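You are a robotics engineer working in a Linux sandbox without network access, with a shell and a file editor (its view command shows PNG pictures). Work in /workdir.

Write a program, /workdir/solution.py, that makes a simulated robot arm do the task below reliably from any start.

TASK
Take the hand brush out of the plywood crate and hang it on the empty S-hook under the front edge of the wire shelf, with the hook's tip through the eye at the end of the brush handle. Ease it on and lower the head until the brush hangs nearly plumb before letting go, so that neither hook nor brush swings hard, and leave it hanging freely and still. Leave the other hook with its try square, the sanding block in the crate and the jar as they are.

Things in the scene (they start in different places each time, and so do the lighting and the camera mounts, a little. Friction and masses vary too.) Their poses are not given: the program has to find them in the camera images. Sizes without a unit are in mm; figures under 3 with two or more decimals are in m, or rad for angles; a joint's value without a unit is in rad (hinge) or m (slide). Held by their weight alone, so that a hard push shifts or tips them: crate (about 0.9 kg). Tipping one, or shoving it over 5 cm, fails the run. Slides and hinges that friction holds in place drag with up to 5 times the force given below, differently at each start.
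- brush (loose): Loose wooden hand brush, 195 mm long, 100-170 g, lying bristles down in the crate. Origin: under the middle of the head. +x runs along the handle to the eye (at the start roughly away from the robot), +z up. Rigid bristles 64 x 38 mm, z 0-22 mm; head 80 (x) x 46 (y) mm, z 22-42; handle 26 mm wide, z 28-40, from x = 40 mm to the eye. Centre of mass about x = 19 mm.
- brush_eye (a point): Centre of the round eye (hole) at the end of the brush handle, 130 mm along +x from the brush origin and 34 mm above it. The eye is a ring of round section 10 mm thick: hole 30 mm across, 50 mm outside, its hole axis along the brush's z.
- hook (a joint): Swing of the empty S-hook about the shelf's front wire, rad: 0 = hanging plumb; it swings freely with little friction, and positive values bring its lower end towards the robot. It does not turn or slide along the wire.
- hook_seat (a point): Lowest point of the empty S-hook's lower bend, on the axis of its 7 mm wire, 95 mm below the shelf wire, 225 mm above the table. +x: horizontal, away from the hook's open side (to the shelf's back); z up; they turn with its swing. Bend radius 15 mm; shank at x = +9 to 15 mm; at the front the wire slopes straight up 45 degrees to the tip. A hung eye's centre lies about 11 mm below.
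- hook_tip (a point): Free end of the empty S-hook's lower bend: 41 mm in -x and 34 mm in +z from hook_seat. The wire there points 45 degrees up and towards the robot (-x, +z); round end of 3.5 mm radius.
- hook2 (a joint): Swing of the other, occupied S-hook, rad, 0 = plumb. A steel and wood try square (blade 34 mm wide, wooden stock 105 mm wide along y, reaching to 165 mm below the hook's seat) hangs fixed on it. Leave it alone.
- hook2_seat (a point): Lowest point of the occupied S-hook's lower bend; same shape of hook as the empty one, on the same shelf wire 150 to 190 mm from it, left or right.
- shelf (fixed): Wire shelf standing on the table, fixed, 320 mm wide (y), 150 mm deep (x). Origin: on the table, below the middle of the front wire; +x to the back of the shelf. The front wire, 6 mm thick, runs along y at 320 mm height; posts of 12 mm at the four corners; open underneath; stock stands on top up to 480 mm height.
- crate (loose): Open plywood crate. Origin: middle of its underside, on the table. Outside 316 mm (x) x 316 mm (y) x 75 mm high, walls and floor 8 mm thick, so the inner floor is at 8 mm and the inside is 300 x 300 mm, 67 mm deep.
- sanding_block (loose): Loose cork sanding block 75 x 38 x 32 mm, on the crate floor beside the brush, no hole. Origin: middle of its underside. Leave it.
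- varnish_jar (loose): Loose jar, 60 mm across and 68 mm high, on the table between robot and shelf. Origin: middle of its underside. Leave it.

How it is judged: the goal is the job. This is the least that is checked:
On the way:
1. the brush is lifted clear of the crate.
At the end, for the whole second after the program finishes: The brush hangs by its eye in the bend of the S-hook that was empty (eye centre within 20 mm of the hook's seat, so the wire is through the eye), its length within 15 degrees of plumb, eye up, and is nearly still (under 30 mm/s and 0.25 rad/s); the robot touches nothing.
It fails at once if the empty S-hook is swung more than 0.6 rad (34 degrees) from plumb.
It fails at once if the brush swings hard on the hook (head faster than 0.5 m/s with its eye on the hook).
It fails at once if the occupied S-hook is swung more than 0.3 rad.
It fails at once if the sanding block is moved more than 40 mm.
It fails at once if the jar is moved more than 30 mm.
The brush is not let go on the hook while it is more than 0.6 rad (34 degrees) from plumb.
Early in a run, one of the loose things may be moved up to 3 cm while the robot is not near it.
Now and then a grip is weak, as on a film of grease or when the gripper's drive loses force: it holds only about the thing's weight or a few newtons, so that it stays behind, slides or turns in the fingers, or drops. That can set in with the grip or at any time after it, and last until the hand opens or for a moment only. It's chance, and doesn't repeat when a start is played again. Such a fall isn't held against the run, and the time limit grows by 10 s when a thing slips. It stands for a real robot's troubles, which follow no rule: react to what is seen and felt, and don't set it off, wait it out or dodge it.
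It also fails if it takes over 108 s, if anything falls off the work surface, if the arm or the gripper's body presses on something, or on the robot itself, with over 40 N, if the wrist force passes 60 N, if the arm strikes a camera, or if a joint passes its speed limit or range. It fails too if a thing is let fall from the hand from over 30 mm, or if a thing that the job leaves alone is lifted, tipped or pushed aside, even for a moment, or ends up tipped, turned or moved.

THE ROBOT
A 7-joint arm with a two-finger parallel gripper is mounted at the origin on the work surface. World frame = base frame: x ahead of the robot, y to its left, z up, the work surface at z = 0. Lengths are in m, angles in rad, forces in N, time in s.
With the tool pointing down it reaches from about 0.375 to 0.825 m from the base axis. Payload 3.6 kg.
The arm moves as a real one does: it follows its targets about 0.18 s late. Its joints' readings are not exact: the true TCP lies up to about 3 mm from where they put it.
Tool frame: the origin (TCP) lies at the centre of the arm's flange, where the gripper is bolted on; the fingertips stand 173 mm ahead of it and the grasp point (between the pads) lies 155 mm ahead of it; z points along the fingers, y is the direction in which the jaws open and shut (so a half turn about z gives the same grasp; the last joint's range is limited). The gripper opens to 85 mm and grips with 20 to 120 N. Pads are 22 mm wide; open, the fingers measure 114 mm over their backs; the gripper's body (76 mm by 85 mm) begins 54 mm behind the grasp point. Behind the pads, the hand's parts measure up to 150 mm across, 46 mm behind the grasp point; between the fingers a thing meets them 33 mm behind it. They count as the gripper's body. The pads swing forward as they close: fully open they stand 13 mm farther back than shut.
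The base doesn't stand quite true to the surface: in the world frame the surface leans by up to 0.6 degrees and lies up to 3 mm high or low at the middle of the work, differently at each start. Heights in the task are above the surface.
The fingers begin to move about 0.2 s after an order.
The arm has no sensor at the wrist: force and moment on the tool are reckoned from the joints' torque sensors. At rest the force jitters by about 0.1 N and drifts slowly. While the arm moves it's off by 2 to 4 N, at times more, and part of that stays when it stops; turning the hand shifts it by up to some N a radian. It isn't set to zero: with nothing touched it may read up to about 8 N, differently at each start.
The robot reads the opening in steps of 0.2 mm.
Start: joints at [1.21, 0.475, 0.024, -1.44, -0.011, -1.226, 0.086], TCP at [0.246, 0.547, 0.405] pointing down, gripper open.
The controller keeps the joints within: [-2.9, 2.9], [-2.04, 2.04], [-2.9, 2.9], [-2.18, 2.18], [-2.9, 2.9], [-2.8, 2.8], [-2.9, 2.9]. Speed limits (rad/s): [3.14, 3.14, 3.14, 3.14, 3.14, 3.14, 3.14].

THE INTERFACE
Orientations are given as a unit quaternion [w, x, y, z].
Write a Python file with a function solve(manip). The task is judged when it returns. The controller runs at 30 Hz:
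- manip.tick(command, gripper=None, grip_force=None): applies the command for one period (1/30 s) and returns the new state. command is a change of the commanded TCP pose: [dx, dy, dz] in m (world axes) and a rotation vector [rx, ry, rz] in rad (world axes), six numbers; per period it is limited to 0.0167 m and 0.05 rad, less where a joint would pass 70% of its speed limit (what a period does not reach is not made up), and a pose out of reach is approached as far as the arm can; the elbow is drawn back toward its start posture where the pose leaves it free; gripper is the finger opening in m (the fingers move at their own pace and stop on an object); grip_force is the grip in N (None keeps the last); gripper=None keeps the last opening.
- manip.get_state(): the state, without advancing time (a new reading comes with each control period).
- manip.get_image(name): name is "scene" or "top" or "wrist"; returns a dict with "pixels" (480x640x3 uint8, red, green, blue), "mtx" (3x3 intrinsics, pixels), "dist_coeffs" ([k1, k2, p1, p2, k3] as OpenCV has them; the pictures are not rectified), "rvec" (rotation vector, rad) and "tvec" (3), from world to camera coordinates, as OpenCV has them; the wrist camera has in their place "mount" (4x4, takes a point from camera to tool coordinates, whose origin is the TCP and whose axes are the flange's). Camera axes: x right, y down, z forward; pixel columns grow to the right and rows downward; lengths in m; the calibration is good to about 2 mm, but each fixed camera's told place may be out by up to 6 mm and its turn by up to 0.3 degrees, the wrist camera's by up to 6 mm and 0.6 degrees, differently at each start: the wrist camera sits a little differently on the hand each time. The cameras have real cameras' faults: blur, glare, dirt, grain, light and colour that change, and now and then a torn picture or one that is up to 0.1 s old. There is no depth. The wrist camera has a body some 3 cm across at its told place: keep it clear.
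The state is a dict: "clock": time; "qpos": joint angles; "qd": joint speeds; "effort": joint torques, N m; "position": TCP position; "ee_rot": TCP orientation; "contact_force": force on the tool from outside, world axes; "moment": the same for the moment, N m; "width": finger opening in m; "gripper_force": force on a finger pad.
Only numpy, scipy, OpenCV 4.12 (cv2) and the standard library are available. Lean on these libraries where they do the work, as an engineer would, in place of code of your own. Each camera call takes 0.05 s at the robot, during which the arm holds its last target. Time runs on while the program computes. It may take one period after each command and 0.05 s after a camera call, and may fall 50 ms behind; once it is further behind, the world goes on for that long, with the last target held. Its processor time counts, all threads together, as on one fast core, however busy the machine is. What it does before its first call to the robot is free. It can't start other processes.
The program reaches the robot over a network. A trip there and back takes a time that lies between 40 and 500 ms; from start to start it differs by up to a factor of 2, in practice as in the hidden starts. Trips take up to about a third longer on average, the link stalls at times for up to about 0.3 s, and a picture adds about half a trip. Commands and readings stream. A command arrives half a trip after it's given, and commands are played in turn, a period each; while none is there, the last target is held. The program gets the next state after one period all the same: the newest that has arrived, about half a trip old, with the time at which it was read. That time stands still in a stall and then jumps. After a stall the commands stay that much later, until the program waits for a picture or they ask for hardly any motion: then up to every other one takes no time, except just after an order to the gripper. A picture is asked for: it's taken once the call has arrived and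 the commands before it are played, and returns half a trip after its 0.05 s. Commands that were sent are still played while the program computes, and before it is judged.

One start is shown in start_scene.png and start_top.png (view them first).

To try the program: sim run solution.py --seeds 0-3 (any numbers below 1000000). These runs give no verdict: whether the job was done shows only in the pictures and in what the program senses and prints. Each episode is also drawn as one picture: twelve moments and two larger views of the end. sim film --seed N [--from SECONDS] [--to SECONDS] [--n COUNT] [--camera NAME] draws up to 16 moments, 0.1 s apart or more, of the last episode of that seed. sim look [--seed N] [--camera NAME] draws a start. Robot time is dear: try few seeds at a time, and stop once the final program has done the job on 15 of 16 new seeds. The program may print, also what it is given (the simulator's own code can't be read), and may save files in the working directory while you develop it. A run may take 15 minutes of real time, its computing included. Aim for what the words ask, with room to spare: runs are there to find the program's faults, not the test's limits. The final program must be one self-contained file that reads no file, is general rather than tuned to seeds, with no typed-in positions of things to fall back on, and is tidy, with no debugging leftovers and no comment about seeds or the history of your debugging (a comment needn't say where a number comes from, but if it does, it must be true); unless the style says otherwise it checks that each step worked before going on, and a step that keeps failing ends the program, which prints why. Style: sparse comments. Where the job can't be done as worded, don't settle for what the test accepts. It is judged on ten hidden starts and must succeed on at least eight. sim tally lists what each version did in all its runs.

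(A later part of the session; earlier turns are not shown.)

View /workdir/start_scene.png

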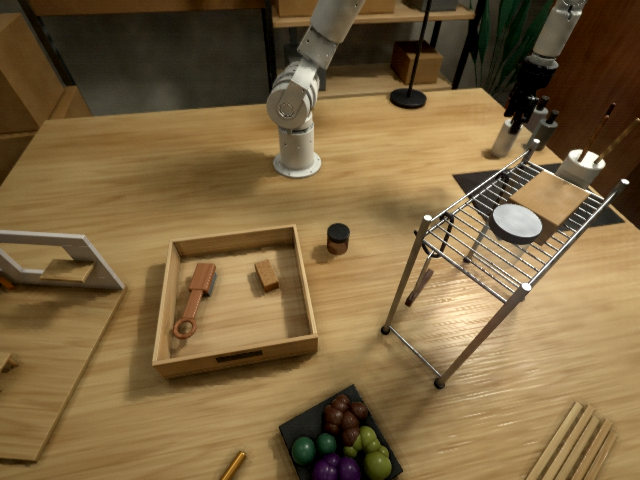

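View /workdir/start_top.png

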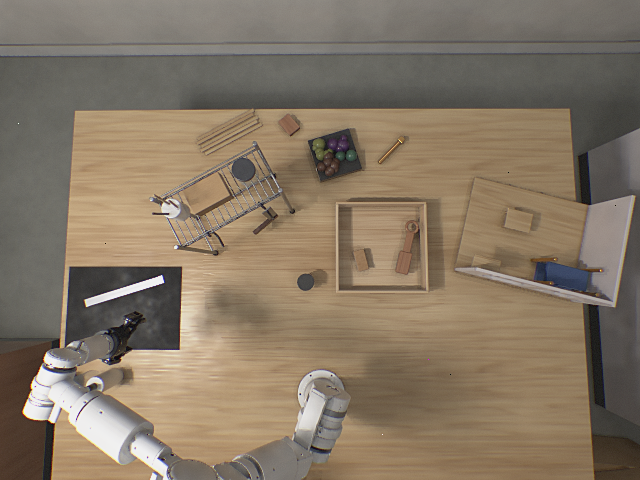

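```bash
cd /workdir; wc -l solution.py dev/p*.py; cat dev/build.sh dev/run.sh; cat dev/p3_job.py
```

```bash
cd /workdir; cat dev/p2_arm.py; cat dev/v.py; grep -n "" dev/data/g.30-35.log | sed -n 1,140p
```

```bash
cd /workdir; cat dev/p1_vision.py
```

```text
  1186 solution.py
   454 dev/p1_vision.py
   168 dev/p2_arm.py
   580 dev/p3_job.py
    20 dev/probe0.py
     7 dev/probe1.py
    23 dev/probe2.py
     9 dev/probe3.py
  2447 total
cd /workdir/dev; cat p1_vision.py p2_arm.py p3_job.py log.py > full.py; cat p1_vision.py p2_arm.py p3_job.py | grep -v '^ *log(' > ../solution.py
#!/bin/bash
# run.sh tag seeds files...
tag=$1; seeds=$2; shift 2
cd /workdir; cat "$@" dev/rec.py > dev/_run.py
sim run dev/_run.py --seeds $seeds > data/$tag.$seeds.log 2>&1
python3 - <<P
import re,os
for l in open('data/$tag.$seeds.log'):
    m=re.match(r'seed (\d+):',l)
    if m:s=m[1]
    m=re.search(r'REC (\d+)',l)
    if m:os.rename(f'data/r_{m[1]}.pkl',f'data/${tag}_{s}.pkl')
P
grep -v -e 'REC ' -e printed: data/$tag.$seeds.log | sed 's/(forces smoothed.*limit)//'


# ---------------------------------------------------------------- planning

PLUMB = 87.5 * DEG  # the bristles' weight makes the brush hang a little off vertical
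SEATED = .0075
CARRY_HEIGHT = .275
DEADLINE = 106
HEAD_GRIP, BRISTLE_GRIP, RING_GRIP = .046, .037, .011
SPARE_OPENING = .018


def inverted(held):
    return held[2, 2] > 0


def hanging_grasp(tilt, bristles_up=False):
    """Brush in the tool frame. The elbow needs the hand to lean over the handle; the camera stays below the hook."""
    if bristles_up:
        at = FLIP @ shift(-.012, 0, .070)
    else:
        at = shift(.116 - .142 * np.sin(tilt + 30 * DEG) + .09 * (48 * DEG - tilt), 0, .042)
    return GRASP_POINT @ inv(at @ raised(-tilt) @ DOWN)


def plain_grasps(brush):
    """Ways to hold the brush, as (brush in the tool frame, width), the steepest and best balanced first."""
    holds = [(shift(x, 0, .033), HEAD_GRIP, abs(x - .02)) for x in (.02, -.02)]
    holds += [(shift(.015, 0, .008), BRISTLE_GRIP, .02)]
    holds += [(shift(.06, 0, .034), .026, .04), (shift(.085, 0, .034), .026, .07)]
    holds += [(shift(x, 0, z) @ rolled(np.pi / 2), width, abs(x - .02))
              for x, z, width in ((.015, .021, .042), (-.015, .021, .042), (.065, .034, .012))]
    holds += [(shift(EYE[0], y, .037), RING_GRIP, .2) for y in (-.0185, .0185)]  # one finger in the eye
    grasps = []
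    for (at, width, lever), angle, side in product(holds, np.arange(0, 360, 15) * DEG, (0, np.pi)):
        held = shift(z=.161) @ inv(at @ raised(angle) @ yawed(side))
        tool = brush @ inv(held)
        square_on = {BRISTLE_GRIP: held[2, 2] > .9, RING_GRIP: abs(held[2, 2]) > .99}.get(width, True)
        if tool[2, 2] < -.7 and square_on:
            grasps.append((5 * lever + 2 * tool[2, 2] - .1 * held[0, 0], held, width))
    return [g[1:] for g in sorted(grasps, key=lambda g: g[0])]


def on_hook(hook, x, z, pitch, held):
    if inverted(held):
        return hook @ shift(x, 0, z) @ raised(pitch + np.pi - 2 * PLUMB) @ pose(-CROWN) @ FLIP
    return hook @ shift(x, 0, z) @ raised(pitch) @ pose(-CROWN)


def threading(hook, pitch, held):
    """Tool poses that take the eye from ahead of the tip, down the slope, to just above the seat."""
    poses = []
    for along, above, angle in ((.068, .019, 60), (.048, .019, 65), (.030, .018, 72), (.012, .016, 78)):
        x, z = np.array([above - along, above + along]) / np.sqrt(2) + (-.0106, .0044)
        poses.append(on_hook(hook, x, z, angle * DEG, held))
    return [T @ inv(held) for T in poses + [on_hook(hook, .0005, .015, pitch, held)]]


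class World:
    """Where things are, and which motions fit between them."""

    shelf = crate = jar = hook = other_hook = block = None
    crate_floor = .008

    def update(self):
        boxes = [(self.shelf, (-.02, -.166, .30), (.156, .166, .37)), (self.shelf, (.02, -.16, .37), (.156, .17, .48)),
                 (self.jar, (-.035, -.035, 0), (.035, .035, .072))]
        for y in (-.16, .16):
            boxes += [(self.shelf, (x - .006, y - .006, 0), (x + .006, y + .006, .32)) for x in (0, .15)]
            boxes += [(self.shelf, (-.01, y - .006, 0), (.16, y + .006, .04))]
        boxes += [(self.crate @ yawed(k * np.pi / 2), (.15, -.158, 0), (.158, .158, .075)) for k in range(4)]
        # The table beyond the crate and the shelf is not surveyed: keep out.
        side = np.sign((inv(self.shelf) @ self.crate)[1, 3])
        boxes += [(shift(y=self.crate[1, 3] + .75 * side), (-1, -.48, 0), (2, .48, .35)),
                  (self.shelf @ shift(y=-.85 * side), (-1, -.5, 0), (1, .5, .2)),
                  (self.crate, (.22, -1, 0), (1, 1, .1))]
        if self.hook is not None:
            boxes += [(self.other_hook, (-.05, -.02, -.17), (.02, .02, .1)),
                      (self.other_hook, (-.015, -.025, -.17), (.015, .092, -.135))]
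        if self.block is not None:
            boxes += [(self.block, (-.042, -.024, 0), (.042, .024, .044))]
        if self.hook is not None:
            boxes += [(self.hook, (-.046, -.005, -.005), (.02, .005, .1))]
        self.frames = np.array([inv(T @ pose(np.add(lo, hi) / 2)) for T, lo, hi in boxes])
        self.halves = np.array([np.subtract(hi, lo) / 2 for _, lo, hi in boxes])

    def clearance(self, balls, at_hook=False):
        outside = abs(self.frames[:, :3, :3] @ balls[:, :3].T + self.frames[:, :3, 3:]) - self.halves[..., None]
        distance = norm(np.maximum(outside, 0), axis=1) + np.minimum(outside.max(1), 0) - balls[:, 3]
        return (distance[:-1] if at_hook else distance).min()

    def room(self, q, goals, balls, at_hook=False):
        """Clearance and the joints' spare range at each step of a motion."""
        steps = []
        for q, places, T in rehearse(q, goals):
            elbow, housing, wrist = places[3], places[5], places[6]
            arm = np.vstack([np.c_[np.linspace(wrist, 1.7 * housing - .7 * wrist, 4), np.full(4, .052)],
                             np.c_[np.linspace(housing, elbow, 10), np.linspace(.045, .075, 10)]])
            steps.append((self.clearance(np.vstack([moved(T, balls), arm]), at_hook), (JOINT_RANGE - abs(q)).min()))
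        return np.transpose(steps)

    def can_reach(self, approach, goal, balls, margin):
        there = moved(goal, balls)
        if self.clearance(there) < margin or (there[:, 2] - there[:, 3]).min() < self.floor(goal @ GRASP_POINT) + .003:
            return False
        clearance, spare = self.room(joints_at(approach), [goal], balls)
        return clearance.min() >= margin and spare.min() > 0

    def floor(self, T):
        return self.crate_floor if abs(inv(self.crate) @ T)[:2, 3].max() < .158 else self.hook[2, 3] - SEAT_HEIGHT

    def drawn_back(self, T, x=-.2):
        """The tool pose moved away from the shelf until its grasp point is at most at x."""
        excess = (inv(self.shelf) @ T @ GRASP_POINT)[0, 3] - x
        return pose(-self.shelf[:3, 0] * max(excess, 0)) @ T

    def route(self, q, start, goal, balls):
        def high(T):
            x, y = (self.drawn_back(T) @ GRASP_POINT)[:2, 3]
            return shift(x, y, .43) @ yawed(np.arctan2(y, x)) @ DOWN

        best = np.inf, None
        for leave in ([], [shift(z=.09) @ start], [start @ shift(z=-.1)], [shift(z=.05) @ self.drawn_back(start)]):
            for via in ([], [self.drawn_back(blend(([start] + leave)[-1], goal, .5))], [high(start), high(goal)]):
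                clearance, spare = self.room(q, leave + via + [goal], balls)
                risk = np.maximum(.02 - clearance, 0) ** 2 * 50 + np.maximum(-spare, 0)
                if risk.sum() < .001:
                    return leave + via + [goal]
                if risk.sum() < best[0]:
                    best = risk.sum(), leave + via + [goal]
        return best[1]

    def shelf_view(self, y):
        return self.shelf @ shift(-.10, y, .41) @ raised(28 * DEG) @ DOWN @ inv(pose(CAMERA))

    def view_of(self, point, height, aside=0.):
        """A tool pose that shows this place on the table above the fingers in the wrist picture."""
        facing = shift(*point[:2]) @ yawed(np.arctan2(point[1], point[0]))
        for ahead in np.arange(max(.03, .43 - norm(point[:2])), -.3, -.01):
            x, y = apply(inv(self.shelf) @ facing, (ahead, aside, 0))[:2]
            if x < -.11 or abs(y) > .27:
                break
        lean = 3 * DEG - np.arctan2(ahead, height)
        return facing @ shift(ahead, aside, height) @ raised(lean) @ DOWN @ inv(pose(CAMERA))

    def try_threading(self, held, twist, short=0):
        """The threading path, twisted and ending short of plumb by so many degrees, and its room to spare."""
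        path = threading(self.hook @ yawed(twist * DEG), PLUMB - short * DEG, held)
        goals = path[1:] + [shift(z=-.008) @ path[-1]]
        clearance, spare = self.room(joints_at(path[0]), goals, hand_balls(.06), at_hook=True)
        camera = KDTree(apply(self.hook, HOOK_LINE)).query([apply(T, CAMERA) for T in goals])[0]
        return path, min(clearance.min() - .008, 3 * (camera.min() - .027), (spare.min() - .015) / 5)

    def hanging_path(self, held):
        """The best threading path for this grasp, and whether it fits at all."""
        options = []
        for short, twist in product((0, 3, 7), (0, -4, -8, 4, -12)):
            path, slack = self.try_threading(held, twist, short)
            if slack > 0:
                log("path", twist, short, slack * 1e3)
                return path, True
            options.append((slack - .0005 * short, path, slack > -.008))
        log("no roomy path")
        return max(options, key=lambda option: option[0])[1:]

    def grasp_for_hanging(self, bristles_up):
        for twist, tilt in product((0, -4, -8), (52, 56) if bristles_up else (42, 45, 48, 50)):
            held = hanging_grasp(tilt * DEG, bristles_up)
            if self.try_threading(held, twist)[1] > .002:
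                return held
        return hanging_grasp((56 if bristles_up else 52) * DEG, bristles_up)

    def carrying(self, tool, held, goal):
        """Tool poses from the grasp to the goal, so high that a brush that swings down still clears crate and jar."""
        def upright_hand(point, yaw):
            return shift(*point[:2], CARRY_HEIGHT) @ yawed(yaw) @ DOWN @ inv(GRASP_POINT)

        here, there = (tool @ GRASP_POINT)[:3, 3], (goal @ GRASP_POINT)[:3, 3]
        y = np.clip(apply(inv(self.shelf), here)[1], -.2, .2)
        above = pose(-.03 * self.shelf[:3, 0] + (0, 0, CARRY_HEIGHT - there[2])) @ goal
        return [grounded(tool @ held, .1) @ inv(held), upright_hand(here, heading(tool)),
                upright_hand(apply(self.shelf, (-.225, y, 0)), heading(self.shelf) + y), above, goal]

    def resting_place(self, held, width, tolerance=np.inf):
        """A tool pose that lays the brush down, flat or so that it settles flat, in the crate if it can."""
        spots = [(self.crate @ shift(x, y, self.crate_floor) @ yawed(yaw * DEG), abs(yaw) / 60 + 5 * np.hypot(x, y))
                 for x in (-.07, -.035, 0, .035, .07) for y in (-.08, -.05, -.025, 0, .025, .05, .08)
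                 for yaw in (0, -15, 15, -45, 45, -90, 90, -135, 135, 180)]
        spots += [(self.shelf @ shift(-.16, y, self.floor(self.shelf)) @ yawed(yaw * DEG), 2 + abs(yaw) / 180)
                  for y in (-.06, 0, .06, .12, .18) for yaw in range(-150, 181, 30)]
        hand, ranked = hand_balls(width + SPARE_OPENING), []
        for roll, extra in ((0, 0), (180, .5), (27, 2), (-27, 2)):
            lying = lie(0, roll, .003)
            tool = lying @ inv(held)
            if tool[2, 2] > -.4 or (moved(tool, hand)[:, 2] - hand[:, 3]).min() < .004:
                continue
            for spot, cost in spots:
                if cost + extra < tolerance:
                    gap = min(self.clearance(moved(spot @ lying, BRUSH_BALLS)),
                              self.clearance(moved(spot @ tool, hand)) + .006)
                    if gap > .01:
                        ranked.append((cost + extra - 40 * min(gap, .03), spot @ tool))
        for _, tool in sorted(ranked, key=lambda r: r[0])[:40]:
            if self.can_reach(shift(z=.1) @ tool, tool, hand, .004):
                return tool
        return None


# ---------------------------------------------------------------- the job

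class Job:
    def __init__(self, manip):
        self.arm, self.world = Arm(manip), World()
        self.near = None  # where the brush was last known to be
        self.fallen = False
        self.held = self.held_square = None

    def say(self, text):
        print(f"{self.arm.state['clock']:5.1f} s: {text}")

    def time_left(self):
        # Past the plain limit, the run can only be going on in the time added for a slip.
        clock = self.arm.state["clock"]
        return DEADLINE + 10 * (clock > DEADLINE + 2) - clock

    def travel(self, goal, *then):
        arm = self.arm
        balls = hand_balls(arm.state["width"], self.held if arm.holding else None)
        arm.move(*self.world.route(joints_at(arm.target), arm.target, goal, balls), *then)

    def survey_table(self):
        arm, world = self.arm, self.world
        views = [arm.look("scene"), arm.look("top")]
        world.shelf, shelf_score = find_shelf(views)
        world.crate, crate_score = find_crate(views)
        world.jar, jar_score = find_jar(views, around(.65 * world.shelf[:2, 3], .17))
        brush, brush_score = spot_brush(views, UPRIGHT, around(world.crate[:2, 3], .15))
        mount, pads_score = calibrate_mount(arm.look("wrist"))
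        log("table", shelf_score, crate_score, jar_score, brush_score, pads_score, world.shelf, world.jar)
        for name, seen in (("shelf", shelf_score > .12), ("crate", crate_score > .45), ("jar", jar_score > .4),
                           ("brush", brush_score > .3), ("finger pads", pads_score > .35)):
            if not seen:
                raise Retry(f"cannot make out the {name}")
        arm.mount, self.near = mount, apply(brush, MIDDLE)
        world.update()

    def survey_hooks(self):
        arm, world = self.arm, self.world
        self.travel(world.shelf_view(0))
        first = arm.look_at_rest()
        hooks = spot_hooks(first, world.shelf)
        evidence = [square_evidence(first, hook) for hook in hooks]
        if np.ptp(evidence) < .25:
            raise Retry("cannot tell which hook is empty")
        empty, other = (hooks[k] for k in np.argsort(evidence))
        arm.move(world.shelf_view(1.8 * (inv(world.shelf) @ empty)[1, 3]))
        views = [first, arm.look_at_rest()]
        arm.mount = np.median([arm.mount] + [calibrate_mount(view)[0] for view in views], 0)
        for view in views:
            view.T = inv(view.tool @ arm.mount)
        empty, quality = fit_pose(HOOK, views, empty, (.005, .005, .005, .01, .02, .1))
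        log("hook", inv(world.shelf) @ empty, quality, *evidence)
        if quality < .5 or abs(empty[2, 3] - SEAT_HEIGHT) > .013:
            raise Retry("cannot make out the empty hook")
        world.hook, world.other_hook = pose(empty[:3, 3]) @ yawed(heading(empty)), other
        world.update()

    def find_upright_brush(self):
        self.travel(self.world.view_of(self.near, .36))
< truncated lines 294-308 >
...ush([first], LIES[:8], around(self.near, .18))[:4]
        self.near = apply(guesses[0], MIDDLE)
        self.travel(world.view_of(self.near, .38, -.08 if first.tool[1, 3] > self.near[1] else .08))
        second = arm.look_at_rest()
        guesses += guess_brush([second], LIES, around(self.near, .09))[:10]
        brush, quality = fit_fallen([first, second], guesses)
        log("fallen", brush, quality, colour_match(second, brush))
        quality += .5 * max(colour_match(view, brush) for view in (first, second))
        return brush if quality > .69 else None, second

    def update_loose_things(self, brush, view):
        world, scene = self.world, self.arm.look("scene")
        crate, score = find_crate([scene], around(world.crate[:2, 3], .07))
        if score > .45:
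            world.crate = crate
        jar, jar_score = find_jar([scene], around(world.jar[:2, 3], .045))
        if jar_score > .62:
            world.jar = jar
        log("things", inv(crate) @ brush, score, jar, jar_score)
        if norm(world.crate[:2, 3] - view.tool[:2, 3]) < .2 and view.tool[2, 3] > .37:
            crate, quality = fit_pose(RIM, [view], world.crate, (.005, .005, .002, .005, .005, .015), last_row=380)
            if quality > .35:
                world.crate = shift(*crate[:2, 3]) @ yawed(heading(crate))
            block, quality = find_block(view, world.crate, brush)
            log("block", inv(crate) @ block, quality)
            if quality > .35 and (world.block is None or norm(block[:2, 3] - world.block[:2, 3]) < .06):
                world.block = block
        world.update()

    def locate(self):
        brush = None
        if not self.fallen:
            brush, view = self.find_upright_brush()
        if brush is None:
            brush, view = self.find_fallen_brush()
        self.fallen = brush is None
        if brush is None:
            views = [self.arm.look("scene"), self.arm.look("top")]
            area = np.clip(around((self.world.shelf + self.world.crate)[:2, 3] / 2, .42), *WORKSPACE)
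            self.near = apply(guess_brush(views, LIES[:8], area)[0], MIDDLE)
            raise Retry("cannot make out the brush")
        self.update_loose_things(brush, view)
        self.near = apply(brush, MIDDLE)
        return brush

    def track(self, view, fresh=False):
        """Measures the brush in the hand. Returns how far its eye has moved there, or None if it is not made out."""
        fit = fit_held(view, self.held_square)
        if not fresh and fit_held(view, self.held, .05)[1] > max(fit[1] - .06, .44):
            log("same", self.arm.state["clock"], fit[1], self.arm.state["qpos"][3])
            return 0.
        if fit[1] < .45:
            starts = [slipped((0, 0, 0, 0, -angle * DEG, 0)) @ self.held_square @ shift(slide)
                      for angle in (*range(-18, 36, 6), *range(36, 170, 10)) for slide in (0, -.012, .012)]
            fits = sorted((fit_held(view, held) for held in starts), key=lambda f: -f[1])
            other = most_likely(fits[:5], [view])
            log("wide", fit[1], other[1], colour_match(view, other[0]))
            if other[1] > max(fit[1] + .08, .42) and colour_match(view, other[0]) > .2:
                fit = other
        before = apply(self.held, EYE)
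        log("track", self.arm.state["clock"], inv(fit[0]) @ view.tool @ GRASP_POINT @ DOWN, fit[1], self.arm.state["width"] * 1e3, self.arm.state["gripper_force"], self.arm.state["qpos"][3])
        if fit[1] < .36:
            return None
        self.held, self.held_square = inv(view.tool) @ fit[0], fit[2]
        return norm(apply(self.held, EYE) - before)

    def take(self, brush, held, width, approach):
        """Closes on the brush and lifts it a little; if it does not come along, lets go and backs away."""
        arm, opening = self.arm, width + SPARE_OPENING
        arm.grip(opening)
        self.travel(approach, blend(approach, brush @ inv(held), .5))
        brush, quality = fit_pose(BRUSH, [arm.look_at_rest()], brush, (.003, .003, .003, .005, .005, .015), MIDDLE)
        log("near", brush, quality)
        in_sight = held[0, 0] > 0 and width > .02
        if quality < .35 and in_sight:
            raise Retry("the brush is not where it was seen")
        tool = brush @ inv(held)
        tight = self.world.room(arm.state["qpos"], [tool], hand_balls(opening))[0].min() < .008 or width == RING_GRIP
        arm.move(tool, speed=.015 if tight else .06)
        arm.wait(.2)
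        for _ in range(3):
            self.held = self.held_square = held
            arm.close()
            if abs(arm.state["width"] - width + .0015) > .004:
                break
            if arm.firm():
                arm.move(shift(z=.013) @ tool, speed=.06, ease=.4)
                arm.wait(.4)
                change = self.track(arm.look("wrist"), fresh=True) if in_sight else 0
                if arm.state["width"] < width - .0055:
                    break
                if arm.firm() and change is not None and change < .007:
                    arm.holding = True
                    return
                arm.move(tool, speed=.04, ease=.4)
            self.say("the grip is weak; gripping again")
            arm.open(width + .01)
        arm.open(opening)
        arm.move(approach, speed=.15)
        raise Retry("the grip on the brush did not hold")

    def put_down(self):
        """Lays the brush down. If it hangs too steeply for that, its eye lands first and it swings flat."""
        arm, world = self.arm, self.world
        for angle, tolerance in [(a, 1.2) for a in (0, 25, 50, 75)] + [(a, np.inf) for a in (0, 40, -40, 80, -80)]:
            flat = slipped((0, 0, 0, 0, angle * DEG, 0)) @ self.held
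            tool = world.resting_place(flat, arm.state["width"], tolerance)
            if tool is not None:
                break
        else:
            raise Failure("there is no way to lay the brush down as it sits in the hand")
        floor, eye = world.floor(tool @ GRASP_POINT), tool @ flat @ pose(EYE)
        self.travel(grounded(tool @ self.held, .1) @ inv(self.held) if arm.firm() else shift(z=.23) @ tool)
        self.track(arm.look_at_rest())
        pads, path = apply(inv(self.held), (0, 0, .162)), []
        log("lay", angle, eye, tool @ self.held)
        for s in np.linspace(0, 1, 8):
            brush = blend(tool @ self.held, eye, s)
            brush[:3, 3] = eye[:3, 3]
            brush = grounded(brush @ pose(-EYE), floor + .003)
            path.append(pose(apply(brush, pads) - apply(tool @ self.held, pads)) @ tool)
        above = shift(z=max(arm.target[2, 3] - path[0][2, 3], .02)) @ path[0]
        if not arm.move(above, shift(z=.012) @ path[0], speed=.08, watch_grip=True):
            raise Retry("the grip gave way")
        arm.grip(0, 20 if norm(delta(path[0], path[-1])) > .02 else GRIP_FORCE)
        arm.move(*path, speed=.05, ease=.3)
        arm.wait(.2)
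        self.near, self.fallen = apply(brush, MIDDLE), brush[2, 2] < 0
        arm.let_go(.3)
        away = path[-1] @ shift(z=-.075)
        arm.move(away, shift(z=.05) @ away, speed=.15, ease=.3)

    def move_to_clear_place(self, brush):
        world, reachable = self.world, []
        for margin, (held, width) in product((.006, .002), plain_grasps(brush)):
            tool, hand = brush @ inv(held), hand_balls(width + SPARE_OPENING)
            alike = sum(other[1] == width for other in reachable)
            if alike < 2 and world.can_reach(tool @ shift(z=-.11), tool, hand, margin):
                reachable.append((held, width, tool @ shift(z=-.11)))
        for tolerance, (held, width, approach) in product((1.2, np.inf), reachable):
            if world.resting_place(held, width, tolerance) is not None:
                self.say("moving the brush to where it can be gripped for hanging")
                self.take(brush, held, width, approach)
                return self.put_down()
        self.fallen = True
        raise Retry("the brush lies where the hand cannot get at it")

    def pick(self):
        world = self.world
        for _ in range(3):
            brush = self.locate()
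            held = world.grasp_for_hanging(bristles_up=brush[2, 2] < 0)
            tool, width = brush @ inv(held), BRISTLE_GRIP if inverted(held) else HEAD_GRIP
            approach, hand = shift(z=.1) @ tool, hand_balls(width + SPARE_OPENING)
            log("direct", world.clearance(moved(tool, hand)) * 1e3)
            if abs(brush[2, 1]) < .5 and world.can_reach(approach, tool, hand, .001):
                way = world.carrying(tool, held, world.hanging_path(held)[0][0])
                clearance, spare = world.room(joints_at(way[0]), way[1:-1], hand_balls(width, held))
                if clearance.min() > .003 and spare.min() > -.02:
                    return self.take(brush, held, width, approach)
            self.move_to_clear_place(brush)
        raise Retry("the brush still cannot be gripped for hanging")

    def carry(self):
        arm, world = self.arm, self.world
        path, fits = world.hanging_path(self.held)
        if not fits:
            raise Retry("the hook cannot be reached with this grip")
        if not arm.move(*world.carrying(arm.target, self.held, path[0]), watch_grip=True):
            raise Retry("the grip gave way")
        for _ in range(3):
            change = self.track(arm.look_at_rest())
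            path, fits = world.hanging_path(self.held)
            if not fits:
                break
            if change is not None and change < .005:
                return path
        raise Retry("the brush has turned in the hand")

    def crown(self):
        return apply(inv(self.world.hook) @ self.arm.pose() @ self.held, CROWN)

    def seat(self):
        """Lowers the brush until the hook is felt, or seen, to carry it."""
        arm, forces = self.arm, []
        while apply(inv(self.world.hook) @ arm.target @ self.held, CROWN)[2] > -.004 and len(forces) < 350:
            arm.step(shift(z=-.0028 * DT) @ arm.target)
            forces.append(arm.state["contact_force"][2])
            free = np.median(forces[-60:])
            if len(forces) > 8 and min(forces[-2:]) - free > 2.2:
                felt = []
                for k in range(40):
                    arm.step(shift(z=.0006 * (k < 6)) @ arm.target)
                    felt.append(arm.state["contact_force"][2] - free)
                log("seat", len(forces), self.crown() * 1e3, np.array(felt[::5]))
                if np.percentile(felt, 80) > 3.2:
                    return True
        self.track(arm.look_at_rest())
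        return norm(self.crown()[:2]) < .02 and .002 < self.crown()[2] < .015

    def thread(self, path):
        """Eases the eye onto the hook and lets go; `path` is kept up to date if the brush shifts in the hand."""
        arm, world, k = self.arm, self.world, 0
        for _ in range(4):
            arrived = arm.move(*path[k:], speed=.04, turn=.3, watch_grip=True)
            self.track(arm.look_at_rest())
            fresh, _ = world.hanging_path(self.held)
            offsets = [delta(T @ self.held @ pose(CROWN), arm.target @ self.held @ pose(CROWN)) for T in fresh]
            k = np.argmin([norm(d[:3]) for d in offsets])
            if norm(offsets[k][:3]) > .035 or norm(offsets[k][3:]) > 25 * DEG:
                break
            path[:] = fresh
            if arrived and k >= 3:
                arm.move(shift(z=max(offsets[-1][2], 0)) @ path[-1], speed=.02, turn=.2, ease=.3)
                if self.seat():
                    return arm.let_go(1)
                break
        raise Retry("the eye is not on the hook")

    def withdraw(self):
        """Backs away from the hanging brush. Returns whether there is time to look at it."""
        def hand(x, z, dip):
            return hook @ shift(x, 0, z) @ raised((90 - dip) * DEG) @ DOWN @ inv(GRASP_POINT)

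        arm = self.arm
        hook = pose(self.world.hook[:3, 3]) @ yawed(heading(arm.target))
        if (inv(hook) @ arm.target @ GRASP_POINT)[0, 3] > -.095 and self.time_left() > 2:
            arm.move(hand(-.095, -.135, 71), speed=.07, turn=.35)
        if self.time_left() < 5:
            return False
        arm.move(hand(-.15, -.07, 79), hand(-.13, .03, 70), self.world.shelf_view(0), speed=.2)
        return True

    def confirm(self):
        """Checks that the brush hangs on the hook, and waits until it is still."""
        arm, hook = self.arm, self.world.hook
        brush, seen, misses = on_hook(hook, 0, SEATED, PLUMB, self.held), [], 0
        arm.settle()
        while True:
            view = arm.look("wrist")
            fit, quality = fit_pose(BRUSH, [view], brush, (.002, .003, .004, .15, .05, .05), CROWN)
            log("end", arm.state["clock"], inv(on_hook(hook, 0, SEATED, PLUMB, self.held) @ pose(CROWN)) @ fit @ pose(CROWN), quality, colour_match(view, fit))
            if quality > .36 and norm(apply(fit, EYE) - hook[:3, 3]) < .025 and fit[2, 0] > np.cos(15 * DEG):
                seen.append(apply(fit, [(0, .023, .034), (0, -.023, .034), EYE]))
            else:
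                misses += 1
            if misses > 2 + len(seen):
                self.near, self.fallen = apply(hook, (-.05, 0, 0)), True
                raise Retry("the brush is not hanging on the hook")
            if len(seen) >= 4 and np.ptp(view.project(seen[-4:]), axis=0).max() < 2:
                return self.say("the brush hangs still on the hook")
            if seen and self.time_left() < 1.5:
                return self.say("the brush hangs on the hook; no time is left to see it come to rest")
            arm.wait(.15 * (len(seen) % 3))

    def hang(self):
        arm = self.arm
        if arm.holding:
            view = arm.look_at_rest()
            self.track(view)
            self.update_loose_things(view.tool @ self.held, view)
            self.put_down()
        self.pick()
        path = self.carry()
        try:
            self.thread(path)
        except Retry as problem:
            if arm.holding:
                k = np.argmin([norm(delta(T, arm.target)) for T in path])
                arm.move(*path[k::-1], speed=.04, turn=.3)
                raise
            self.say(problem)
        if self.withdraw():
            self.confirm()
        else:
            self.say("no time is left to check that the brush hangs still")

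    def attempt(self, step, tries):
        for _ in range(tries):
            try:
                return step()
            except Retry as problem:
                self.say(problem)
                reason = problem
                if isinstance(problem, Dropped):
                    self.near, self.fallen = apply(problem.tool @ self.held, MIDDLE), True
        raise Failure(f"after {tries} tries, {reason}")


def solve(manip):
    job = Job(manip)
    try:
        job.attempt(job.survey_table, 4)
        job.attempt(job.survey_hooks, 3)
        job.attempt(job.hang, 6)
    except Failure as reason:
        job.say(f"giving up: {reason}")
```

```text


# ---------------------------------------------------------------- arm

JOINT_AXES = np.array([(0, 0, 1), (0, 1, 0), (0, 0, 1), (0, -1, 0), (0, 0, 1), (0, -1, 0), (0, 0, 1)])
LINKS = [shift(*p) for p in ((0, .0709, .2478), (0, 0, .4887), (0, -.0607, 0), (0, 0, .396), (0, -.0558, 0),
                             (0, 0, .1431))] + [yawed(np.pi)]
JOINT_RANGE = np.array([2.7, 1.9, 2.7, 2.17, 2.7, 2.3, 2.7])
POSTURE = np.array([1.21, .475, .024, -1.44, -.011, -1.226, .086])
POSTURE_PULL = np.array([0, 1, 1, 1, 1, 1, 0]) * .5
GRASP_POINT = shift(z=.155)
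GRIP_FORCE = 80
CAMERA = (.0707, -.0158, .0316)


def kinematics(q):
    """Tool pose, Jacobian and the joints' places."""
    T, places, axes = np.eye(4), [], []
    for axis, link, angle in zip(JOINT_AXES, LINKS, q):
        places.append(T[:3, 3])
        axes.append(T[:3, :3] @ axis)
        T = T @ pose(r=axis * angle) @ link
    return T, np.vstack([np.cross(axes, T[:3, 3] - places).T, np.transpose(axes)]), np.array(places)


def subdivide(poses, length, angle):
    path = list(poses[:1])
    for start, goal in zip(poses, poses[1:]):
        d = delta(start, goal)
        n = int(max(norm(d[:3]) / length, norm(d[3:]) / angle)) + 1
        path += [blend(start, goal, (k + 1) / n) for k in range(n)]
    return path


def rehearse(q, goals):
    """Joints, their places and the tool pose, as the controller will take them through the goals."""
    T, J, places = kinematics(q)
    for target in subdivide([T, *goals], .03, .2)[1:]:
        for pull in (.25 * POSTURE_PULL * (POSTURE - q), np.zeros(7)):
            q = q + pull + J.T @ np.linalg.solve(J @ J.T + 1e-4 * np.eye(6), delta(T, target) - J @ pull)
            T, J, places = kinematics(q)
        yield q if norm(delta(T, target)) < .02 else q * 0 + np.pi, places, T


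def joints_at(T):
    *_, (q, _, _) = rehearse(np.r_[np.arctan2(T[1, 3], T[0, 3]), POSTURE[1:]], [T])
    return q


def moved(T, balls):
    return np.c_[apply(T, balls[:, :3]), balls[:, 3]]


def hand_balls(opening, held=None):
    """The hand, the gap between its pads and the brush in it, as balls (x, y, z, radius) in the tool frame."""
    h = opening / 2
    corners = [(.007, h + .004, .167), (.007, h + .004, .152), (.007, h + .0105, .147), (.010, h + .0105, .128),
               (.010, .060 + h / 4, .100), (.010, .060 + h / 4, .080)]
    finger = np.vstack([np.linspace(a, b, 4)[:3] for a, b in zip(corners, corners[1:])] + corners[-1:])
    balls = [(sx * x, sy * y, z, .004) for x, y, z in finger for sx in (-1, 1) for sy in (-1, 1)]
    balls += [(0, y, .16, .005) for y in np.linspace(-h, h, 7)]
    balls += [(x, y, z, .015) for x in (-.023, .023) for y in (-.028, 0, .028) for z in (.086, .065, .04, .015)]
    balls += [(0, 0, z, .038) for z in np.arange(-.15, .01, .025)] + [(*CAMERA, .02)]
    return np.array(balls) if held is None else np.vstack([balls, moved(held, BRUSH_BALLS)])


class Arm:
    def __init__(self, manip):
        self.manip = manip
        self.state = manip.get_state()
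        self.target = self.pose()
        self.trail = [self.target]
        self.free_force = np.array(self.state["contact_force"])
        self.force_limit = 28
        self.mount = None
        self.holding = False
        self.last_grip = self.target

    def pose(self):
        return pose(self.state["position"], Rotation.from_quat(np.roll(self.state["ee_rot"], -1)).as_rotvec())

    def step(self, target, **order):
        self.state = self.manip.tick(delta(self.target, target), **order)
        self.target = target
        self.trail.append(target)
        if self.state["gripper_force"] > .5 and self.state["width"] > .007:
            self.last_grip = self.pose()
        if self.holding and self.state["width"] < .007:
            self.holding = False
            raise Dropped(self.last_grip)
        if norm(self.state["contact_force"] - self.free_force) > self.force_limit:
            self.back_off()
            raise Retry("the hand pressed on something")

    def back_off(self):
        limit, self.force_limit = self.force_limit, np.inf
        try:
            earlier = [T for T in self.trail[:-20] if norm(T[:3, 3] - self.state["position"]) > .01]
            self.move(self.pose(), *earlier[-1:], speed=.4, turn=1.2, ease=.1)
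            self.wait(1)
        finally:
            self.force_limit = limit

    def wait(self, seconds):
        for _ in range(round(seconds / DT)):
            self.step(self.target)

    def move(self, *goals, speed=.3, turn=1., ease=.6, watch_grip=False):
        """Moves smoothly through the goals. Returns False if it stopped because the watched grip changed."""
        width, firm = self.state["width"], self.firm()
        path = subdivide([self.target, *goals], speed * DT, turn * DT)
        half = round(ease / DT / 2)
        window = np.hanning(2 * half + 3)[1:-1]
        path = convolve1d(path[:1] * half + path + path[-1:] * half, window / window.sum(), axis=0, mode="nearest")
        u, _, vt = np.linalg.svd(path[:, :3, :3])
        path[:, :3, :3] = u @ vt
        for target in path[1:]:
            self.step(target)
            if watch_grip and (firm != self.firm() or abs(self.state["width"] - width) > .001):
                return False
        return True

    def settle(self):
        self.wait(.4)
        for _ in range(12):
            before = self.state
            self.wait(.133)
            position, elapsed = self.state["position"], self.state["clock"] - before["clock"]
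            if norm(position - before["position"]) < .015 * elapsed and norm(position - self.target[:3, 3]) < .012:
                return

    def grip(self, opening, force=None):
        self.step(self.target, gripper=opening, grip_force=force)

    def wait_for(self, condition, seconds=2.5):
        for _ in range(round(seconds / DT)):
            if condition(self.state):
                return
            self.step(self.target)

    def close(self):
        self.grip(0, GRIP_FORCE)
        self.wait_for(lambda state: self.firm() or state["width"] < .005, 1.8)
        self.wait(.1)

    def open(self, opening):
        self.grip(opening)
        self.wait_for(lambda state: state["width"] > opening - .004)

    def firm(self):
        return self.state["gripper_force"] > GRIP_FORCE / 2

    def let_go(self, seconds):
        self.holding = False
        for gap in np.linspace(-.001, .016, round(seconds / DT)) + self.state["width"]:
            self.grip(min(gap, .085), 20)
        self.wait(.4)

    def look(self, name):
        image = self.manip.get_image(name)
        self.state = self.manip.get_state()
        return View(image, self.pose(), self.mount) if name == "wrist" else View(image)

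    def look_at_rest(self):
        self.settle()
        view = self.look("wrist")
        self.target = view.tool  # commands are increments, and their sum drifts
        return view
from full import *
from u import rec,tile,load
import time
def tool(s): return pose(s['position'],Rotation.from_quat(np.roll(s['ee_rot'],-1)).as_rotvec())
def views(d,mount=None): return [View(im,tool(s) if n=='wrist' else None,mount) for n,im,s,_ in d['im']]
def draw(v,shape,T,a=None):
    a=v.pixels.copy() if a is None else a
    p,n=shape.silhouette(inv(v.T@T)[:3,3])
    for u in v.project(p,v.T@T): cv2.circle(a,tuple((u*16).round().astype(int)),16,(0,200,255),-1,cv2.LINE_AA,4)
    return a
def sh(T): return np.r_[T[:3,3]*1e3,Rotation.from_matrix(T[:3,:3]).as_euler('ZYX',degrees=True)].round(1)
def tr(n,*R,k=3):
    d=rec(n);print(n)
    for i,(c,g,s) in enumerate(d['st']):
        if any(a<s['clock']<b for a,b in R) and (i%k==0 or g==0): print(s['clock'],g and round(g,3),sh(tool(s)@GRASP_POINT@DOWN),s['contact_force'].round(1),round(s['width']*1e3,1),round(s['gripper_force']))
    return [cv2.putText(i[1]['pixels'].copy(),'%.1f'%i[2]['clock'],(5,25),0,.8,(0,255,0),2) for i in d['im']]
grep: dev/data/g.30-35.log: No such file or directory
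```

```text
"""Take the hand brush out of the crate and hang it on the empty S-hook."""
from functools import cached_property
from itertools import product

import cv2
import numpy as np
from numpy.linalg import inv, norm
from scipy.ndimage import convolve1d, distance_transform_edt, maximum_filter1d
from scipy.spatial import KDTree
from scipy.spatial.transform import Rotation

cv2.setNumThreads(1)
DT = 1 / 30
DEG = np.pi / 180


class Failure(Exception):
    """The job cannot go on."""


class Retry(Exception):
    """A step did not work and may be tried again."""


class Dropped(Retry):
    def __init__(self, tool):
        super().__init__("the brush slipped out of the fingers")
        self.tool = tool


# ---------------------------------------------------------------- geometry

def pose(p=(0, 0, 0), r=(0, 0, 0)):
    T = np.eye(4)
    T[:3, :3] = cv2.Rodrigues(np.asarray(r, float))[0]
    T[:3, 3] = p
    return T


def shift(x=0, y=0, z=0):
    return pose((x, y, z))


def rolled(angle):
    return pose(r=(angle, 0, 0))


def raised(angle):
    return pose(r=(0, -angle, 0))


def yawed(angle):
    return pose(r=(0, 0, angle))


def apply(T, points):
    return np.asarray(points) @ T[:3, :3].T + T[:3, 3]


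def unit(v):
    return v / norm(v, axis=-1, keepdims=True)


def heading(T):
    return np.arctan2(T[1, 0], T[0, 0])


def delta(A, B):
    return np.r_[B[:3, 3] - A[:3, 3], Rotation.from_matrix(B[:3, :3] @ A[:3, :3].T).as_rotvec()]


def blend(A, B, s):
    d = s * delta(A, B)
    T = pose(r=d[3:]) @ A
    T[:3, 3] = A[:3, 3] + d[:3]
    return T


DOWN = rolled(np.pi)


# ---------------------------------------------------------------- shapes

def wire(points, radius):
    p = np.asarray(points, float)
    return np.c_[p, unit(np.gradient(p, axis=0)), np.zeros((len(p), 6)), np.full(len(p), radius)]


def box(lo, hi, radius, gap=.004):
    lo, hi, axes, rows = np.add(lo, radius), np.subtract(hi, radius), np.eye(3), []
    for k in range(3):
        i, j = (k + 1) % 3, (k + 2) % 3
        n = max(2, round((hi[k] - lo[k]) / gap))
        along = lo[k] + (np.arange(n) + .5) / n * (hi[k] - lo[k])
        for (a, sa), (b, sb), c in product(((lo[i], -1), (hi[i], 1)), ((lo[j], -1), (hi[j], 1)), along):
            rows.append(np.r_[a * axes[i] + b * axes[j] + c * axes[k], axes[k], sa * axes[i], sb * axes[j], radius])
    return np.array(rows)


class Shape:
    """Samples of rounded edges, a row each: centre, tangent, two face normals, radius."""

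    def __init__(self, parts, solids=(), dark=False):
        self.rows, self.solids, self.dark = np.vstack(parts * 2), np.array(solids), dark

    def silhouette(self, eye):
        r = self.rows
        n = unit(np.cross(r[:, 3:6], r[:, :3] - eye))
        n[len(n) // 2:] *= -1
        keep = ((n * r[:, 6:9]).sum(1) >= 0) & ((n * r[:, 9:12]).sum(1) >= 0)
        p, n = (r[:, :3] + n * r[:, 12:])[keep], n[keep]
        ray = p + .001 * n - eye + 1e-12
        for lo, hi in self.solids:
            a, b = (lo + .001 - eye) / ray, (hi - .001 - eye) / ray
            keep = np.minimum(a, b).max(1) > np.maximum(a, b).min(1)
            p, n, ray = p[keep], n[keep], ray[keep]
        return p, n


def arc(radius, start, stop, n):
    a = np.linspace(start, stop, n) * DEG
    return radius * np.c_[np.cos(a), np.sin(a), 0 * a]


EYE = np.array([.130, 0, .034])
CROWN = np.array([.150, 0, .034])  # the part of the ring that rests on the hook
MIDDLE = np.array([.057, 0, .034])
HEAD = ((-.040, -.023, .022), (.040, .023, .042))
HANDLE = ((.036, -.013, .028), (.112, .013, .040))
BRISTLES = ((-.032, -.019, 0), (.032, .019, .024))
NECK = ((.106, -.014, .027), (.115, .014, .041))
WOODEN_PARTS = [box(*HEAD, .006), box(*HANDLE, .003), wire(EYE + arc(.020, -175, 175, 30), .005)]
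WOOD = Shape(WOODEN_PARTS, [HEAD, HANDLE, NECK])
TUFT = Shape([box(*BRISTLES, .0005)])
BRUSH = Shape(WOODEN_PARTS + [box(*BRISTLES, .0005)], [HEAD, HANDLE, NECK, BRISTLES])
BRUSH_BALLS = BRUSH.rows[:len(BRUSH.rows) // 2:3, [0, 1, 2, 12]]
FLIP = pose(EYE) @ rolled(np.pi) @ pose(-EYE)

BLOCK = Shape([box((-.0375, -.019, 0), (.0375, .019, .032), .002)])
RIM = Shape([wire(apply(yawed(k * np.pi / 2), np.linspace((h, -.14, .0745), (h, .14, .0745), 24)), .0002)
             for k in range(4) for h in (.150, .158)])

SEAT_HEIGHT = .225
HOOK_LINE = np.vstack([np.linspace((-.041, 0, .034), (-.0106, 0, .0044), 14, endpoint=False),
                       arc(.015, -135, 0, 12)[:, [0, 2, 1]] + (0, 0, .015),
                       np.linspace((.015, 0, .015), (.009, 0, .095), 21)[1:15]])
HOOK = Shape([wire(HOOK_LINE, .0035), wire(HOOK_LINE[0] + arc(1e-5, 120, 240, 7), .0035)], dark=True)
SQUARES = [Shape([box((.001, -.017, -.14), (.003, .017, .002), .0005),
                  box((-.007, y, -.165), (.007, y + .105, -.14), .001)]) for y in (-.017, -.088)]
PADS = Shape([rows[rows[:, 2] > .142] for rows in (box((-.0106, .0427, .12), (.0102, .0502, .16), .0005, .002),
                                                   box((-.0106, -.0502, .12), (.0102, -.0427, .16), .0005, .002))],
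             dark=True)


# ---------------------------------------------------------------- vision

class View:
    """A picture; T takes world to camera coordinates."""

    def __init__(self, image, tool=None, mount=None):
        self.pixels, self.mtx, self.dist = image["pixels"], image["mtx"], image["dist_coeffs"]
        self.tool = tool
        if tool is None:
            self.T = pose(image["tvec"], image["rvec"])
        else:
            self.mount = image["mount"] if mount is None else mount
            self.T = inv(tool @ self.mount)

    def project(self, points, T=None):
        # As cv2.projectPoints, without its Jacobians and safe outside the field of view.
        c = apply(self.T if T is None else T, points)
        depth = np.maximum(c[..., 2], 1e-3)
        x, y = np.clip(c[..., 0] / depth, -1.15, 1.15), np.clip(c[..., 1] / depth, -.9, .9)
        k1, k2, p1, p2, k3 = self.dist
        r = x * x + y * y
        gain = 1 + r * (k1 + r * (k2 + r * k3))
        u = x * gain + 2 * p1 * x * y + p2 * (r + 2 * x * x)
        v = y * gain + 2 * p2 * x * y + p1 * (r + 2 * y * y)
        return np.stack([u, v], -1) * self.mtx.diagonal()[:2] + self.mtx[:2, 2]

    @cached_property
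    def colours(self):
        """Brightness, redness and yellowness, all logarithmic."""
        logs = np.log(cv2.GaussianBlur(self.pixels.astype("f4"), (0, 0), .8) + 12)
        return cv2.transform(logs, np.array([[1 / 3, 1 / 3, 1 / 3], [1, -1, 0], [0, 1, -1]]))

    def thin_dark(self, size):
        kernel = cv2.getStructuringElement(cv2.MORPH_RECT, (size, size))
        return cv2.morphologyEx(self.colours[..., 0], cv2.MORPH_BLACKHAT, kernel)


def sample(image, uv):
    return cv2.remap(image, uv.astype("f4"), None, cv2.INTER_LINEAR, borderMode=cv2.BORDER_REPLICATE)


def edge_profiles(view, shape, T, reach, last_row):
    """Silhouette points, their normals and weights in the picture, and the edge peaks along each normal."""
    p, n = shape.silhouette(inv(T)[:3, 3])
    uv = view.project(p, T)
    seen = ((uv > 4) & (uv < (635, 475 if view.tool is None else last_row))).all(1) & (apply(T, p)[:, 2] > .01)
    if seen.sum() < 12:
        return None
    p, uv = p[seen], uv[seen]
    normal = unit(view.project(p + 1e-4 * n[seen], T) - uv)
    line = uv[:, None] + np.arange(-reach - 1, reach + 1.1, .5)[:, None] * normal[:, None]
    tangent = (normal[:, ::-1] * (1, -1))[:, None]
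    profile = np.mean([sample(view.colours, line + k * tangent) for k in (-3, -1.5, 0, 1.5, 3)], 0)
    profile[..., 0] = np.exp(profile[..., 0] - profile[..., 0].max(1, keepdims=True))
    rise = profile[:, 4:] - profile[:, :-4]
    if shape.dark:
        response = np.maximum(rise[..., 0], 0) / 3
    else:
        response = norm(rise * (1, 3, 1.5), axis=2) - 1.5 * rise[..., 1]
    level = .02 + 1.5 * np.median(response)
    peaks = (response >= maximum_filter1d(response, 7)) * response ** 2 / (response ** 2 + level ** 2)
    spacing = KDTree(uv).query(uv, 2)[0][:, 1]
    return p, normal, np.sqrt(np.clip(spacing / 5, .3, 4)), peaks


def fit_shape(shape, views, place, sigma, reach=24, last_row=300):
    """Fits x so that place(x, view), shape to camera, lies on edges. Returns x and a quality from 0 to 1."""
    sigma, z = np.asarray(sigma), np.zeros(len(sigma))
    eye, rng = np.eye(len(z)), np.random.default_rng(0)
    for reach, starts, spread in ((reach, 200, 1.), (8, 40, .2)):
        slopes, weights, peaks = [], [], []
        for view in views:
            found = edge_profiles(view, shape, place(z * sigma, view), reach, last_row)
            if found:
                uv = np.array([view.project(found[0], place((z + d) * sigma, view)) for d in [0, *.01 * eye]])
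                slopes.append(((uv[1:] - uv[0]) * found[1]).sum(2).T / .01)
                weights.append(found[2])
                peaks.append(found[3])
        if not slopes:
            return z * sigma, 0.
        J, weight, peaks = np.vstack(slopes), np.concatenate(weights), np.vstack(peaks)
        nearest = distance_transform_edt(peaks < .3, (1e3, 1), return_indices=True)[1][1]
        rows = np.arange(len(J))

        # Reweighted least squares from many starts at once, on the linearised model.
        d = spread * rng.normal(size=(starts, len(z))) * np.linspace(0, 1.3, starts)[:, None]
        for tolerance in (6, 4, 3, 2, 1.5, 1.5, 1.5, 1.5):
            offset = d @ J.T
            at = nearest[rows, np.clip(2 * (offset + reach) + .5, 0, 4 * reach).astype(int)]
            edge = at / 2 - reach
            support = weight * peaks[rows, at] * np.exp(-.5 * ((edge - offset) / tolerance) ** 2)
            w = support / tolerance ** 2
            d = np.linalg.solve((J.T * w[:, None]) @ J + eye, ((w * edge) @ J - z)[..., None])[..., 0]
        best = (support.sum(1) - .5 * ((z + d) ** 2).sum(1)).argmax()
        z = z + d[best]
    return z * sigma, float(support[best].sum() / weight.sum())


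def fit_pose(shape, views, guess, sigma, about=(0, 0, 0), **options):
    before, after = guess @ pose(about), inv(pose(about))
    x, quality = fit_shape(shape, views, lambda x, v: v.T @ before @ pose(x[:3], x[3:]) @ after, sigma, **options)
    return before @ pose(x[:3], x[3:]) @ after, quality


def plane(lo, hi, z, cell):
    x, y = np.meshgrid(np.arange(lo[0], hi[0], cell), np.arange(lo[1], hi[1], cell), indexing="ij")
    return np.stack([x, y, np.full_like(x, z)], -1)


WORKSPACE = np.array([(.25, -.55), (.85, .60)])


def sweep(points, layer, yaws, cell, margin, origin):
    """Slides a flat template over score maps; layer(k, yaw) is the map for point k."""
    found = []
    for yaw in yaws:
        total = 0
        for k, (i, j) in enumerate(np.round(points @ yawed(yaw)[:2, :2].T / cell).astype(int)):
            total = total + layer(k, yaw)[margin + i:i - margin, margin + j:j - margin]
        at = np.unravel_index(total.argmax(), total.shape)
        found.append((total[at] / len(points), *(origin + cell * np.array(at)), yaw))
    score, x, y, yaw = max(found)
    return shift(x, y) @ yawed(yaw), score


def find_shelf(views):
    cell, margin = .004, 57
    maps = []
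    for view, size in zip(views, (13, 9)):
        warmth = view.colours[..., 1] + view.colours[..., 2]
        grey = cv2.morphologyEx(warmth, cv2.MORPH_BLACKHAT, np.ones((size, size), "u1"))
        thin = np.minimum(view.thin_dark(size) + grey, .5)
        maps.append(cv2.GaussianBlur(thin, (0, 0), 1.2) - cv2.GaussianBlur(thin, (0, 0), 6))
    posts = np.array([(0, -.16), (0, .16), (.15, .16), (.15, -.16)])
    rim = np.vstack([np.linspace(posts[i - 1], posts[i], n, endpoint=False) for i, n in enumerate((4, 9, 4, 9))])
    points, layers = [], []
    for z, level in [(z, posts) for z in np.arange(.005, .3, .035)] + [(.32, rim)]:
        grid = plane(WORKSPACE[0] - margin * cell, WORKSPACE[1] + margin * cell, z, cell)
        layers += [sum(sample(m, v.project(grid)) for v, m in zip(views, maps))] * len(level)
        points += list(level)
    return sweep(np.array(points), lambda k, yaw: layers[k], np.arange(-70, 70, 1.) * DEG, cell, margin, WORKSPACE[0])


def find_outline(views, outline, z, yaws, area=WORKSPACE, red=0., avoid=None):
    """Finds a level outline (rows of x, y, normal's direction) at height z; `red` weighs redness against contrast."""
    cell = .003
    margin = int(norm(outline[:, :2], axis=1).max() / cell) + 2
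    grid = plane(area[0] - margin * cell, area[1] + margin * cell, z, cell)
    allowed = avoid is None or np.isinf(KDTree(avoid[:, :2]).query(grid[..., :2], distance_upper_bound=.014)[0])
    directions = arc(1, 0, 345, 24)[:, :2].astype("f4")
    layers = np.zeros((24, *grid.shape[:2]), "f4")
    for view in views:
        uv = view.project(grid)
        flat = cv2.GaussianBlur(sample(view.colours, uv), (0, 0), .8)
        seen = ((uv > 0) & (uv < (639, 479 if view.tool is None else 310))).all(2) & allowed
        for channel, share in enumerate((1 - red, red)):
            if share and seen.any():
                slope = np.array(np.gradient(flat[..., channel]))
                size = norm(slope, axis=0)
                along = np.tensordot(directions, seen * slope / (size + 2 * np.median(size[seen]) + 1e-3), 1)
                layers += (-along if channel else abs(along)) * (share / len(views))
    return sweep(outline[:, :2], lambda k, yaw: layers[round((outline[k, 2] + yaw) / (15 * DEG)) % 24],
                 yaws, cell, margin, area[0])


def around(point, radius):
    return point[:2] - radius, point[:2] + radius


def rectangle(x, y, n):
    corners = np.array([(x, -y), (x, y), (-x, y), (-x, -y), (x, -y)])
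    return np.vstack([np.c_[np.linspace(corners[k], corners[k + 1], 2 * n + 1)[1::2], np.full(n, k * np.pi / 2)]
                      for k in range(4)])


def find_crate(views, area=WORKSPACE):
    rim = np.vstack([rectangle(h, h, 12) for h in (.149, .159)])
    return find_outline(views, rim, .075, np.arange(-45, 45) * DEG, area)


def find_jar(views, area):
    lid = np.c_[arc(.03, 0, 340, 18)[:, :2], np.arange(0, 360, 20) * DEG]
    return find_outline(views, lid, .068, [0], area)


def find_block(view, crate, brush):
    walls = [apply(crate, rectangle(h, h, 30)) for h in (.15, .17, .19)]
    avoid, outline = np.vstack([apply(brush, BRUSH_BALLS[:, :3]), *walls]), rectangle(.039, .021, 7)
    guesses = [find_outline([view], outline, .03, yaws, around(crate[:2, 3], .125), .8, avoid)[0]
               for yaws in np.arange(0, 180, 5).reshape(4, -1) * DEG]
    return max((fit_pose(BLOCK, [view], T @ shift(z=.008), (.007, .007, .001, .001, .001, .1), last_row=350)
                for T in guesses), key=lambda fit: fit[1])


def grounded(T, floor):
    """T moved up or down until the brush touches the floor."""
    return shift(z=floor - (apply(T, BRUSH_BALLS[:, :3])[:, 2] - BRUSH_BALLS[:, 3]).min()) @ T


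def lie(pitch, roll, floor=.004):
    return grounded(raised(pitch * DEG) @ rolled(roll * DEG) @ pose(-MIDDLE), floor)


UPRIGHT = lie(0, 0, .008)
LIES = [lie(pitch, roll) for pitch in (0, 20, -22, 40, -44) for roll in (0, 88, -88, 180)]


def spot_brush(views, lying, area=WORKSPACE):
    """Rough pose of the brush, supposing that it lies so."""
    above = apply(inv(lying), (.1, .1, 10))
    p, n = WOOD.silhouette(above)
    if lying[2, 2] < .5:  # the bristles show, less red than what is around them
        shown = (p[:, 0] > HEAD[1][0]) | (lying[2, 2] > -.5)
        tuft, outward = TUFT.silhouette(above)
        p, n = np.vstack([p[shown], tuft]), np.vstack([n[shown], -outward])
    p, n = apply(lying, p[::2]), n[::2] @ lying[:3, :3].T
    outline = np.c_[p[:, :2], np.arctan2(n[:, 1], n[:, 0])]
    T, score = find_outline(views, outline, p[:, 2].mean(), np.arange(0, 360, 4) * DEG, area, red=1)
    return T @ lying, score


def guess_brush(views, lies, area):
    """Rough poses, one for each way of lying, the best first."""
    return [T for T, _ in sorted((spot_brush(views, lying, area) for lying in lies), key=lambda g: -g[1])]


def colour_match(view, brush):
    """Correlation of the picture's redness with the brush drawn at this pose."""
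    def paint(points, value):
        cv2.fillConvexPoly(drawn, cv2.convexHull(view.project(apply(brush, points)).astype("i4")), value)

    drawn = np.zeros((480, 640), "f4")
    ring = EYE + np.stack([arc(r, 0, 360, 17) + (0, 0, z) for r in (.016, .024) for z in (-.004, .004)], 1)
    parts = [(list(product(*zip(*solid))), value) for solid, value in ((BRISTLES, -.5), (HEAD, 1), (HANDLE, 1))]
    parts += [(ring[k:k + 2].reshape(-1, 3), 1) for k in range(16)]
    for part in parts if inv(view.T @ brush)[2, 3] > HEAD[0][2] else parts[::-1]:
        paint(*part)
    near = cv2.dilate((drawn != 0).astype("u1"), np.ones((21, 21), "u1")) > 0
    near[310:] = False
    if near.sum() < 500 or np.ptp(drawn[near]) == 0:
        return 0.
    return np.corrcoef(drawn[near], view.colours[..., 1][near])[0, 1]


def most_likely(fits, views):
    return max(fits, key=lambda f: f[1] + .3 * np.mean([colour_match(v, f[0]) for v in views]))


def fit_fallen(views, guesses):
    sigma = (.007, .007, .007, .15, .1, .1)
    fits = sorted((fit_pose(BRUSH, views, T, sigma, MIDDLE) for T in guesses), key=lambda f: -f[1])
    brush, quality = most_likely([fit_pose(BRUSH, views, T, sigma, MIDDLE) for T, _ in fits[:8]], views)
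    if abs(brush[2, 2]) > np.cos(8 * DEG):
        level = pose(apply(brush, MIDDLE)) @ yawed(heading(brush)) @ rolled(np.pi * (brush[2, 2] < 0))
        fit = fit_pose(BRUSH, views, level @ pose(-MIDDLE), (.004, .004, .004, .01, .01, .03), MIDDLE)
        if fit[1] > quality - .05:
            return fit
    return brush, quality


def calibrate_mount(view):
    """Corrects the wrist camera's place from where it sees the open pads."""
    x, quality = fit_shape(PADS, [view], lambda x, v: inv(pose(x) @ v.mount), [.004] * 3, 30, 475)
    return pose(x) @ view.mount, quality


def spot_hooks(view, shelf):
    dark = cv2.GaussianBlur(np.minimum(view.thin_dark(45), .9), (0, 0), 3)
    dark -= cv2.GaussianBlur(dark, (0, 0), 14)
    ys = np.arange(-.129, .13, .003)
    variants = [shift(dx, 0, SEAT_HEIGHT) @ yawed(a) for dx in np.arange(-.012, .013, .003)
                for a in np.arange(-.4, .41, .1)]
    lines = np.array([apply(T, HOOK_LINE) for T in variants])
    scores = np.array([sample(dark, view.project(apply(shelf @ shift(y=y), lines))).mean(1) for y in ys])
    best, apart = scores.max(1), ys - ys[:, None]
    pairs = np.where((apart > .14) & (apart < .2), best + best[:, None], -1)
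    guesses = [shelf @ shift(y=ys[i]) @ variants[scores[i].argmax()]
               for i in np.unravel_index(pairs.argmax(), pairs.shape)]
    return [fit_pose(HOOK, [view], T, (.005, .005, .002, .003, .01, .15))[0] for T in guesses]


def square_evidence(view, hook):
    """How much the place under a hook looks like the try square: its dark stock and its outline."""
    stocks = np.array([np.linspace((dx, y, z), (dx, y + .07, z), 12) for dx in np.arange(-.016, .017, .004)
                       for y in (-.075, .005) for z in (-.158, -.148)])
    dark = np.percentile(sample(view.thin_dark(35), view.project(apply(hook, stocks))), 10, axis=1).max()
    outline = max(fit_pose(shape, [view], hook, (.002, .002, .002, .01, .03, .1))[1] for shape in SQUARES)
    return dark + outline


def slipped(x):
    """A motion between the pads, in the tool frame."""
    return shift(z=.162) @ pose(x[:3], x[3:]) @ shift(z=-.162)


def fit_held(view, held, freedom=1.):
    """The held brush's pose, its quality, and the pose in the tool frame if it sat square between the pads."""
    x, quality = fit_shape(BRUSH, [view], lambda x, v: inv(v.mount) @ slipped(x) @ held,
                           freedom * np.array([.003, .001, .003, .022, .05, .022]), 50, 375)
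    return view.tool @ slipped(x) @ held, quality, slipped(x * (1, 0, 1, 0, 1, 0)) @ held
```

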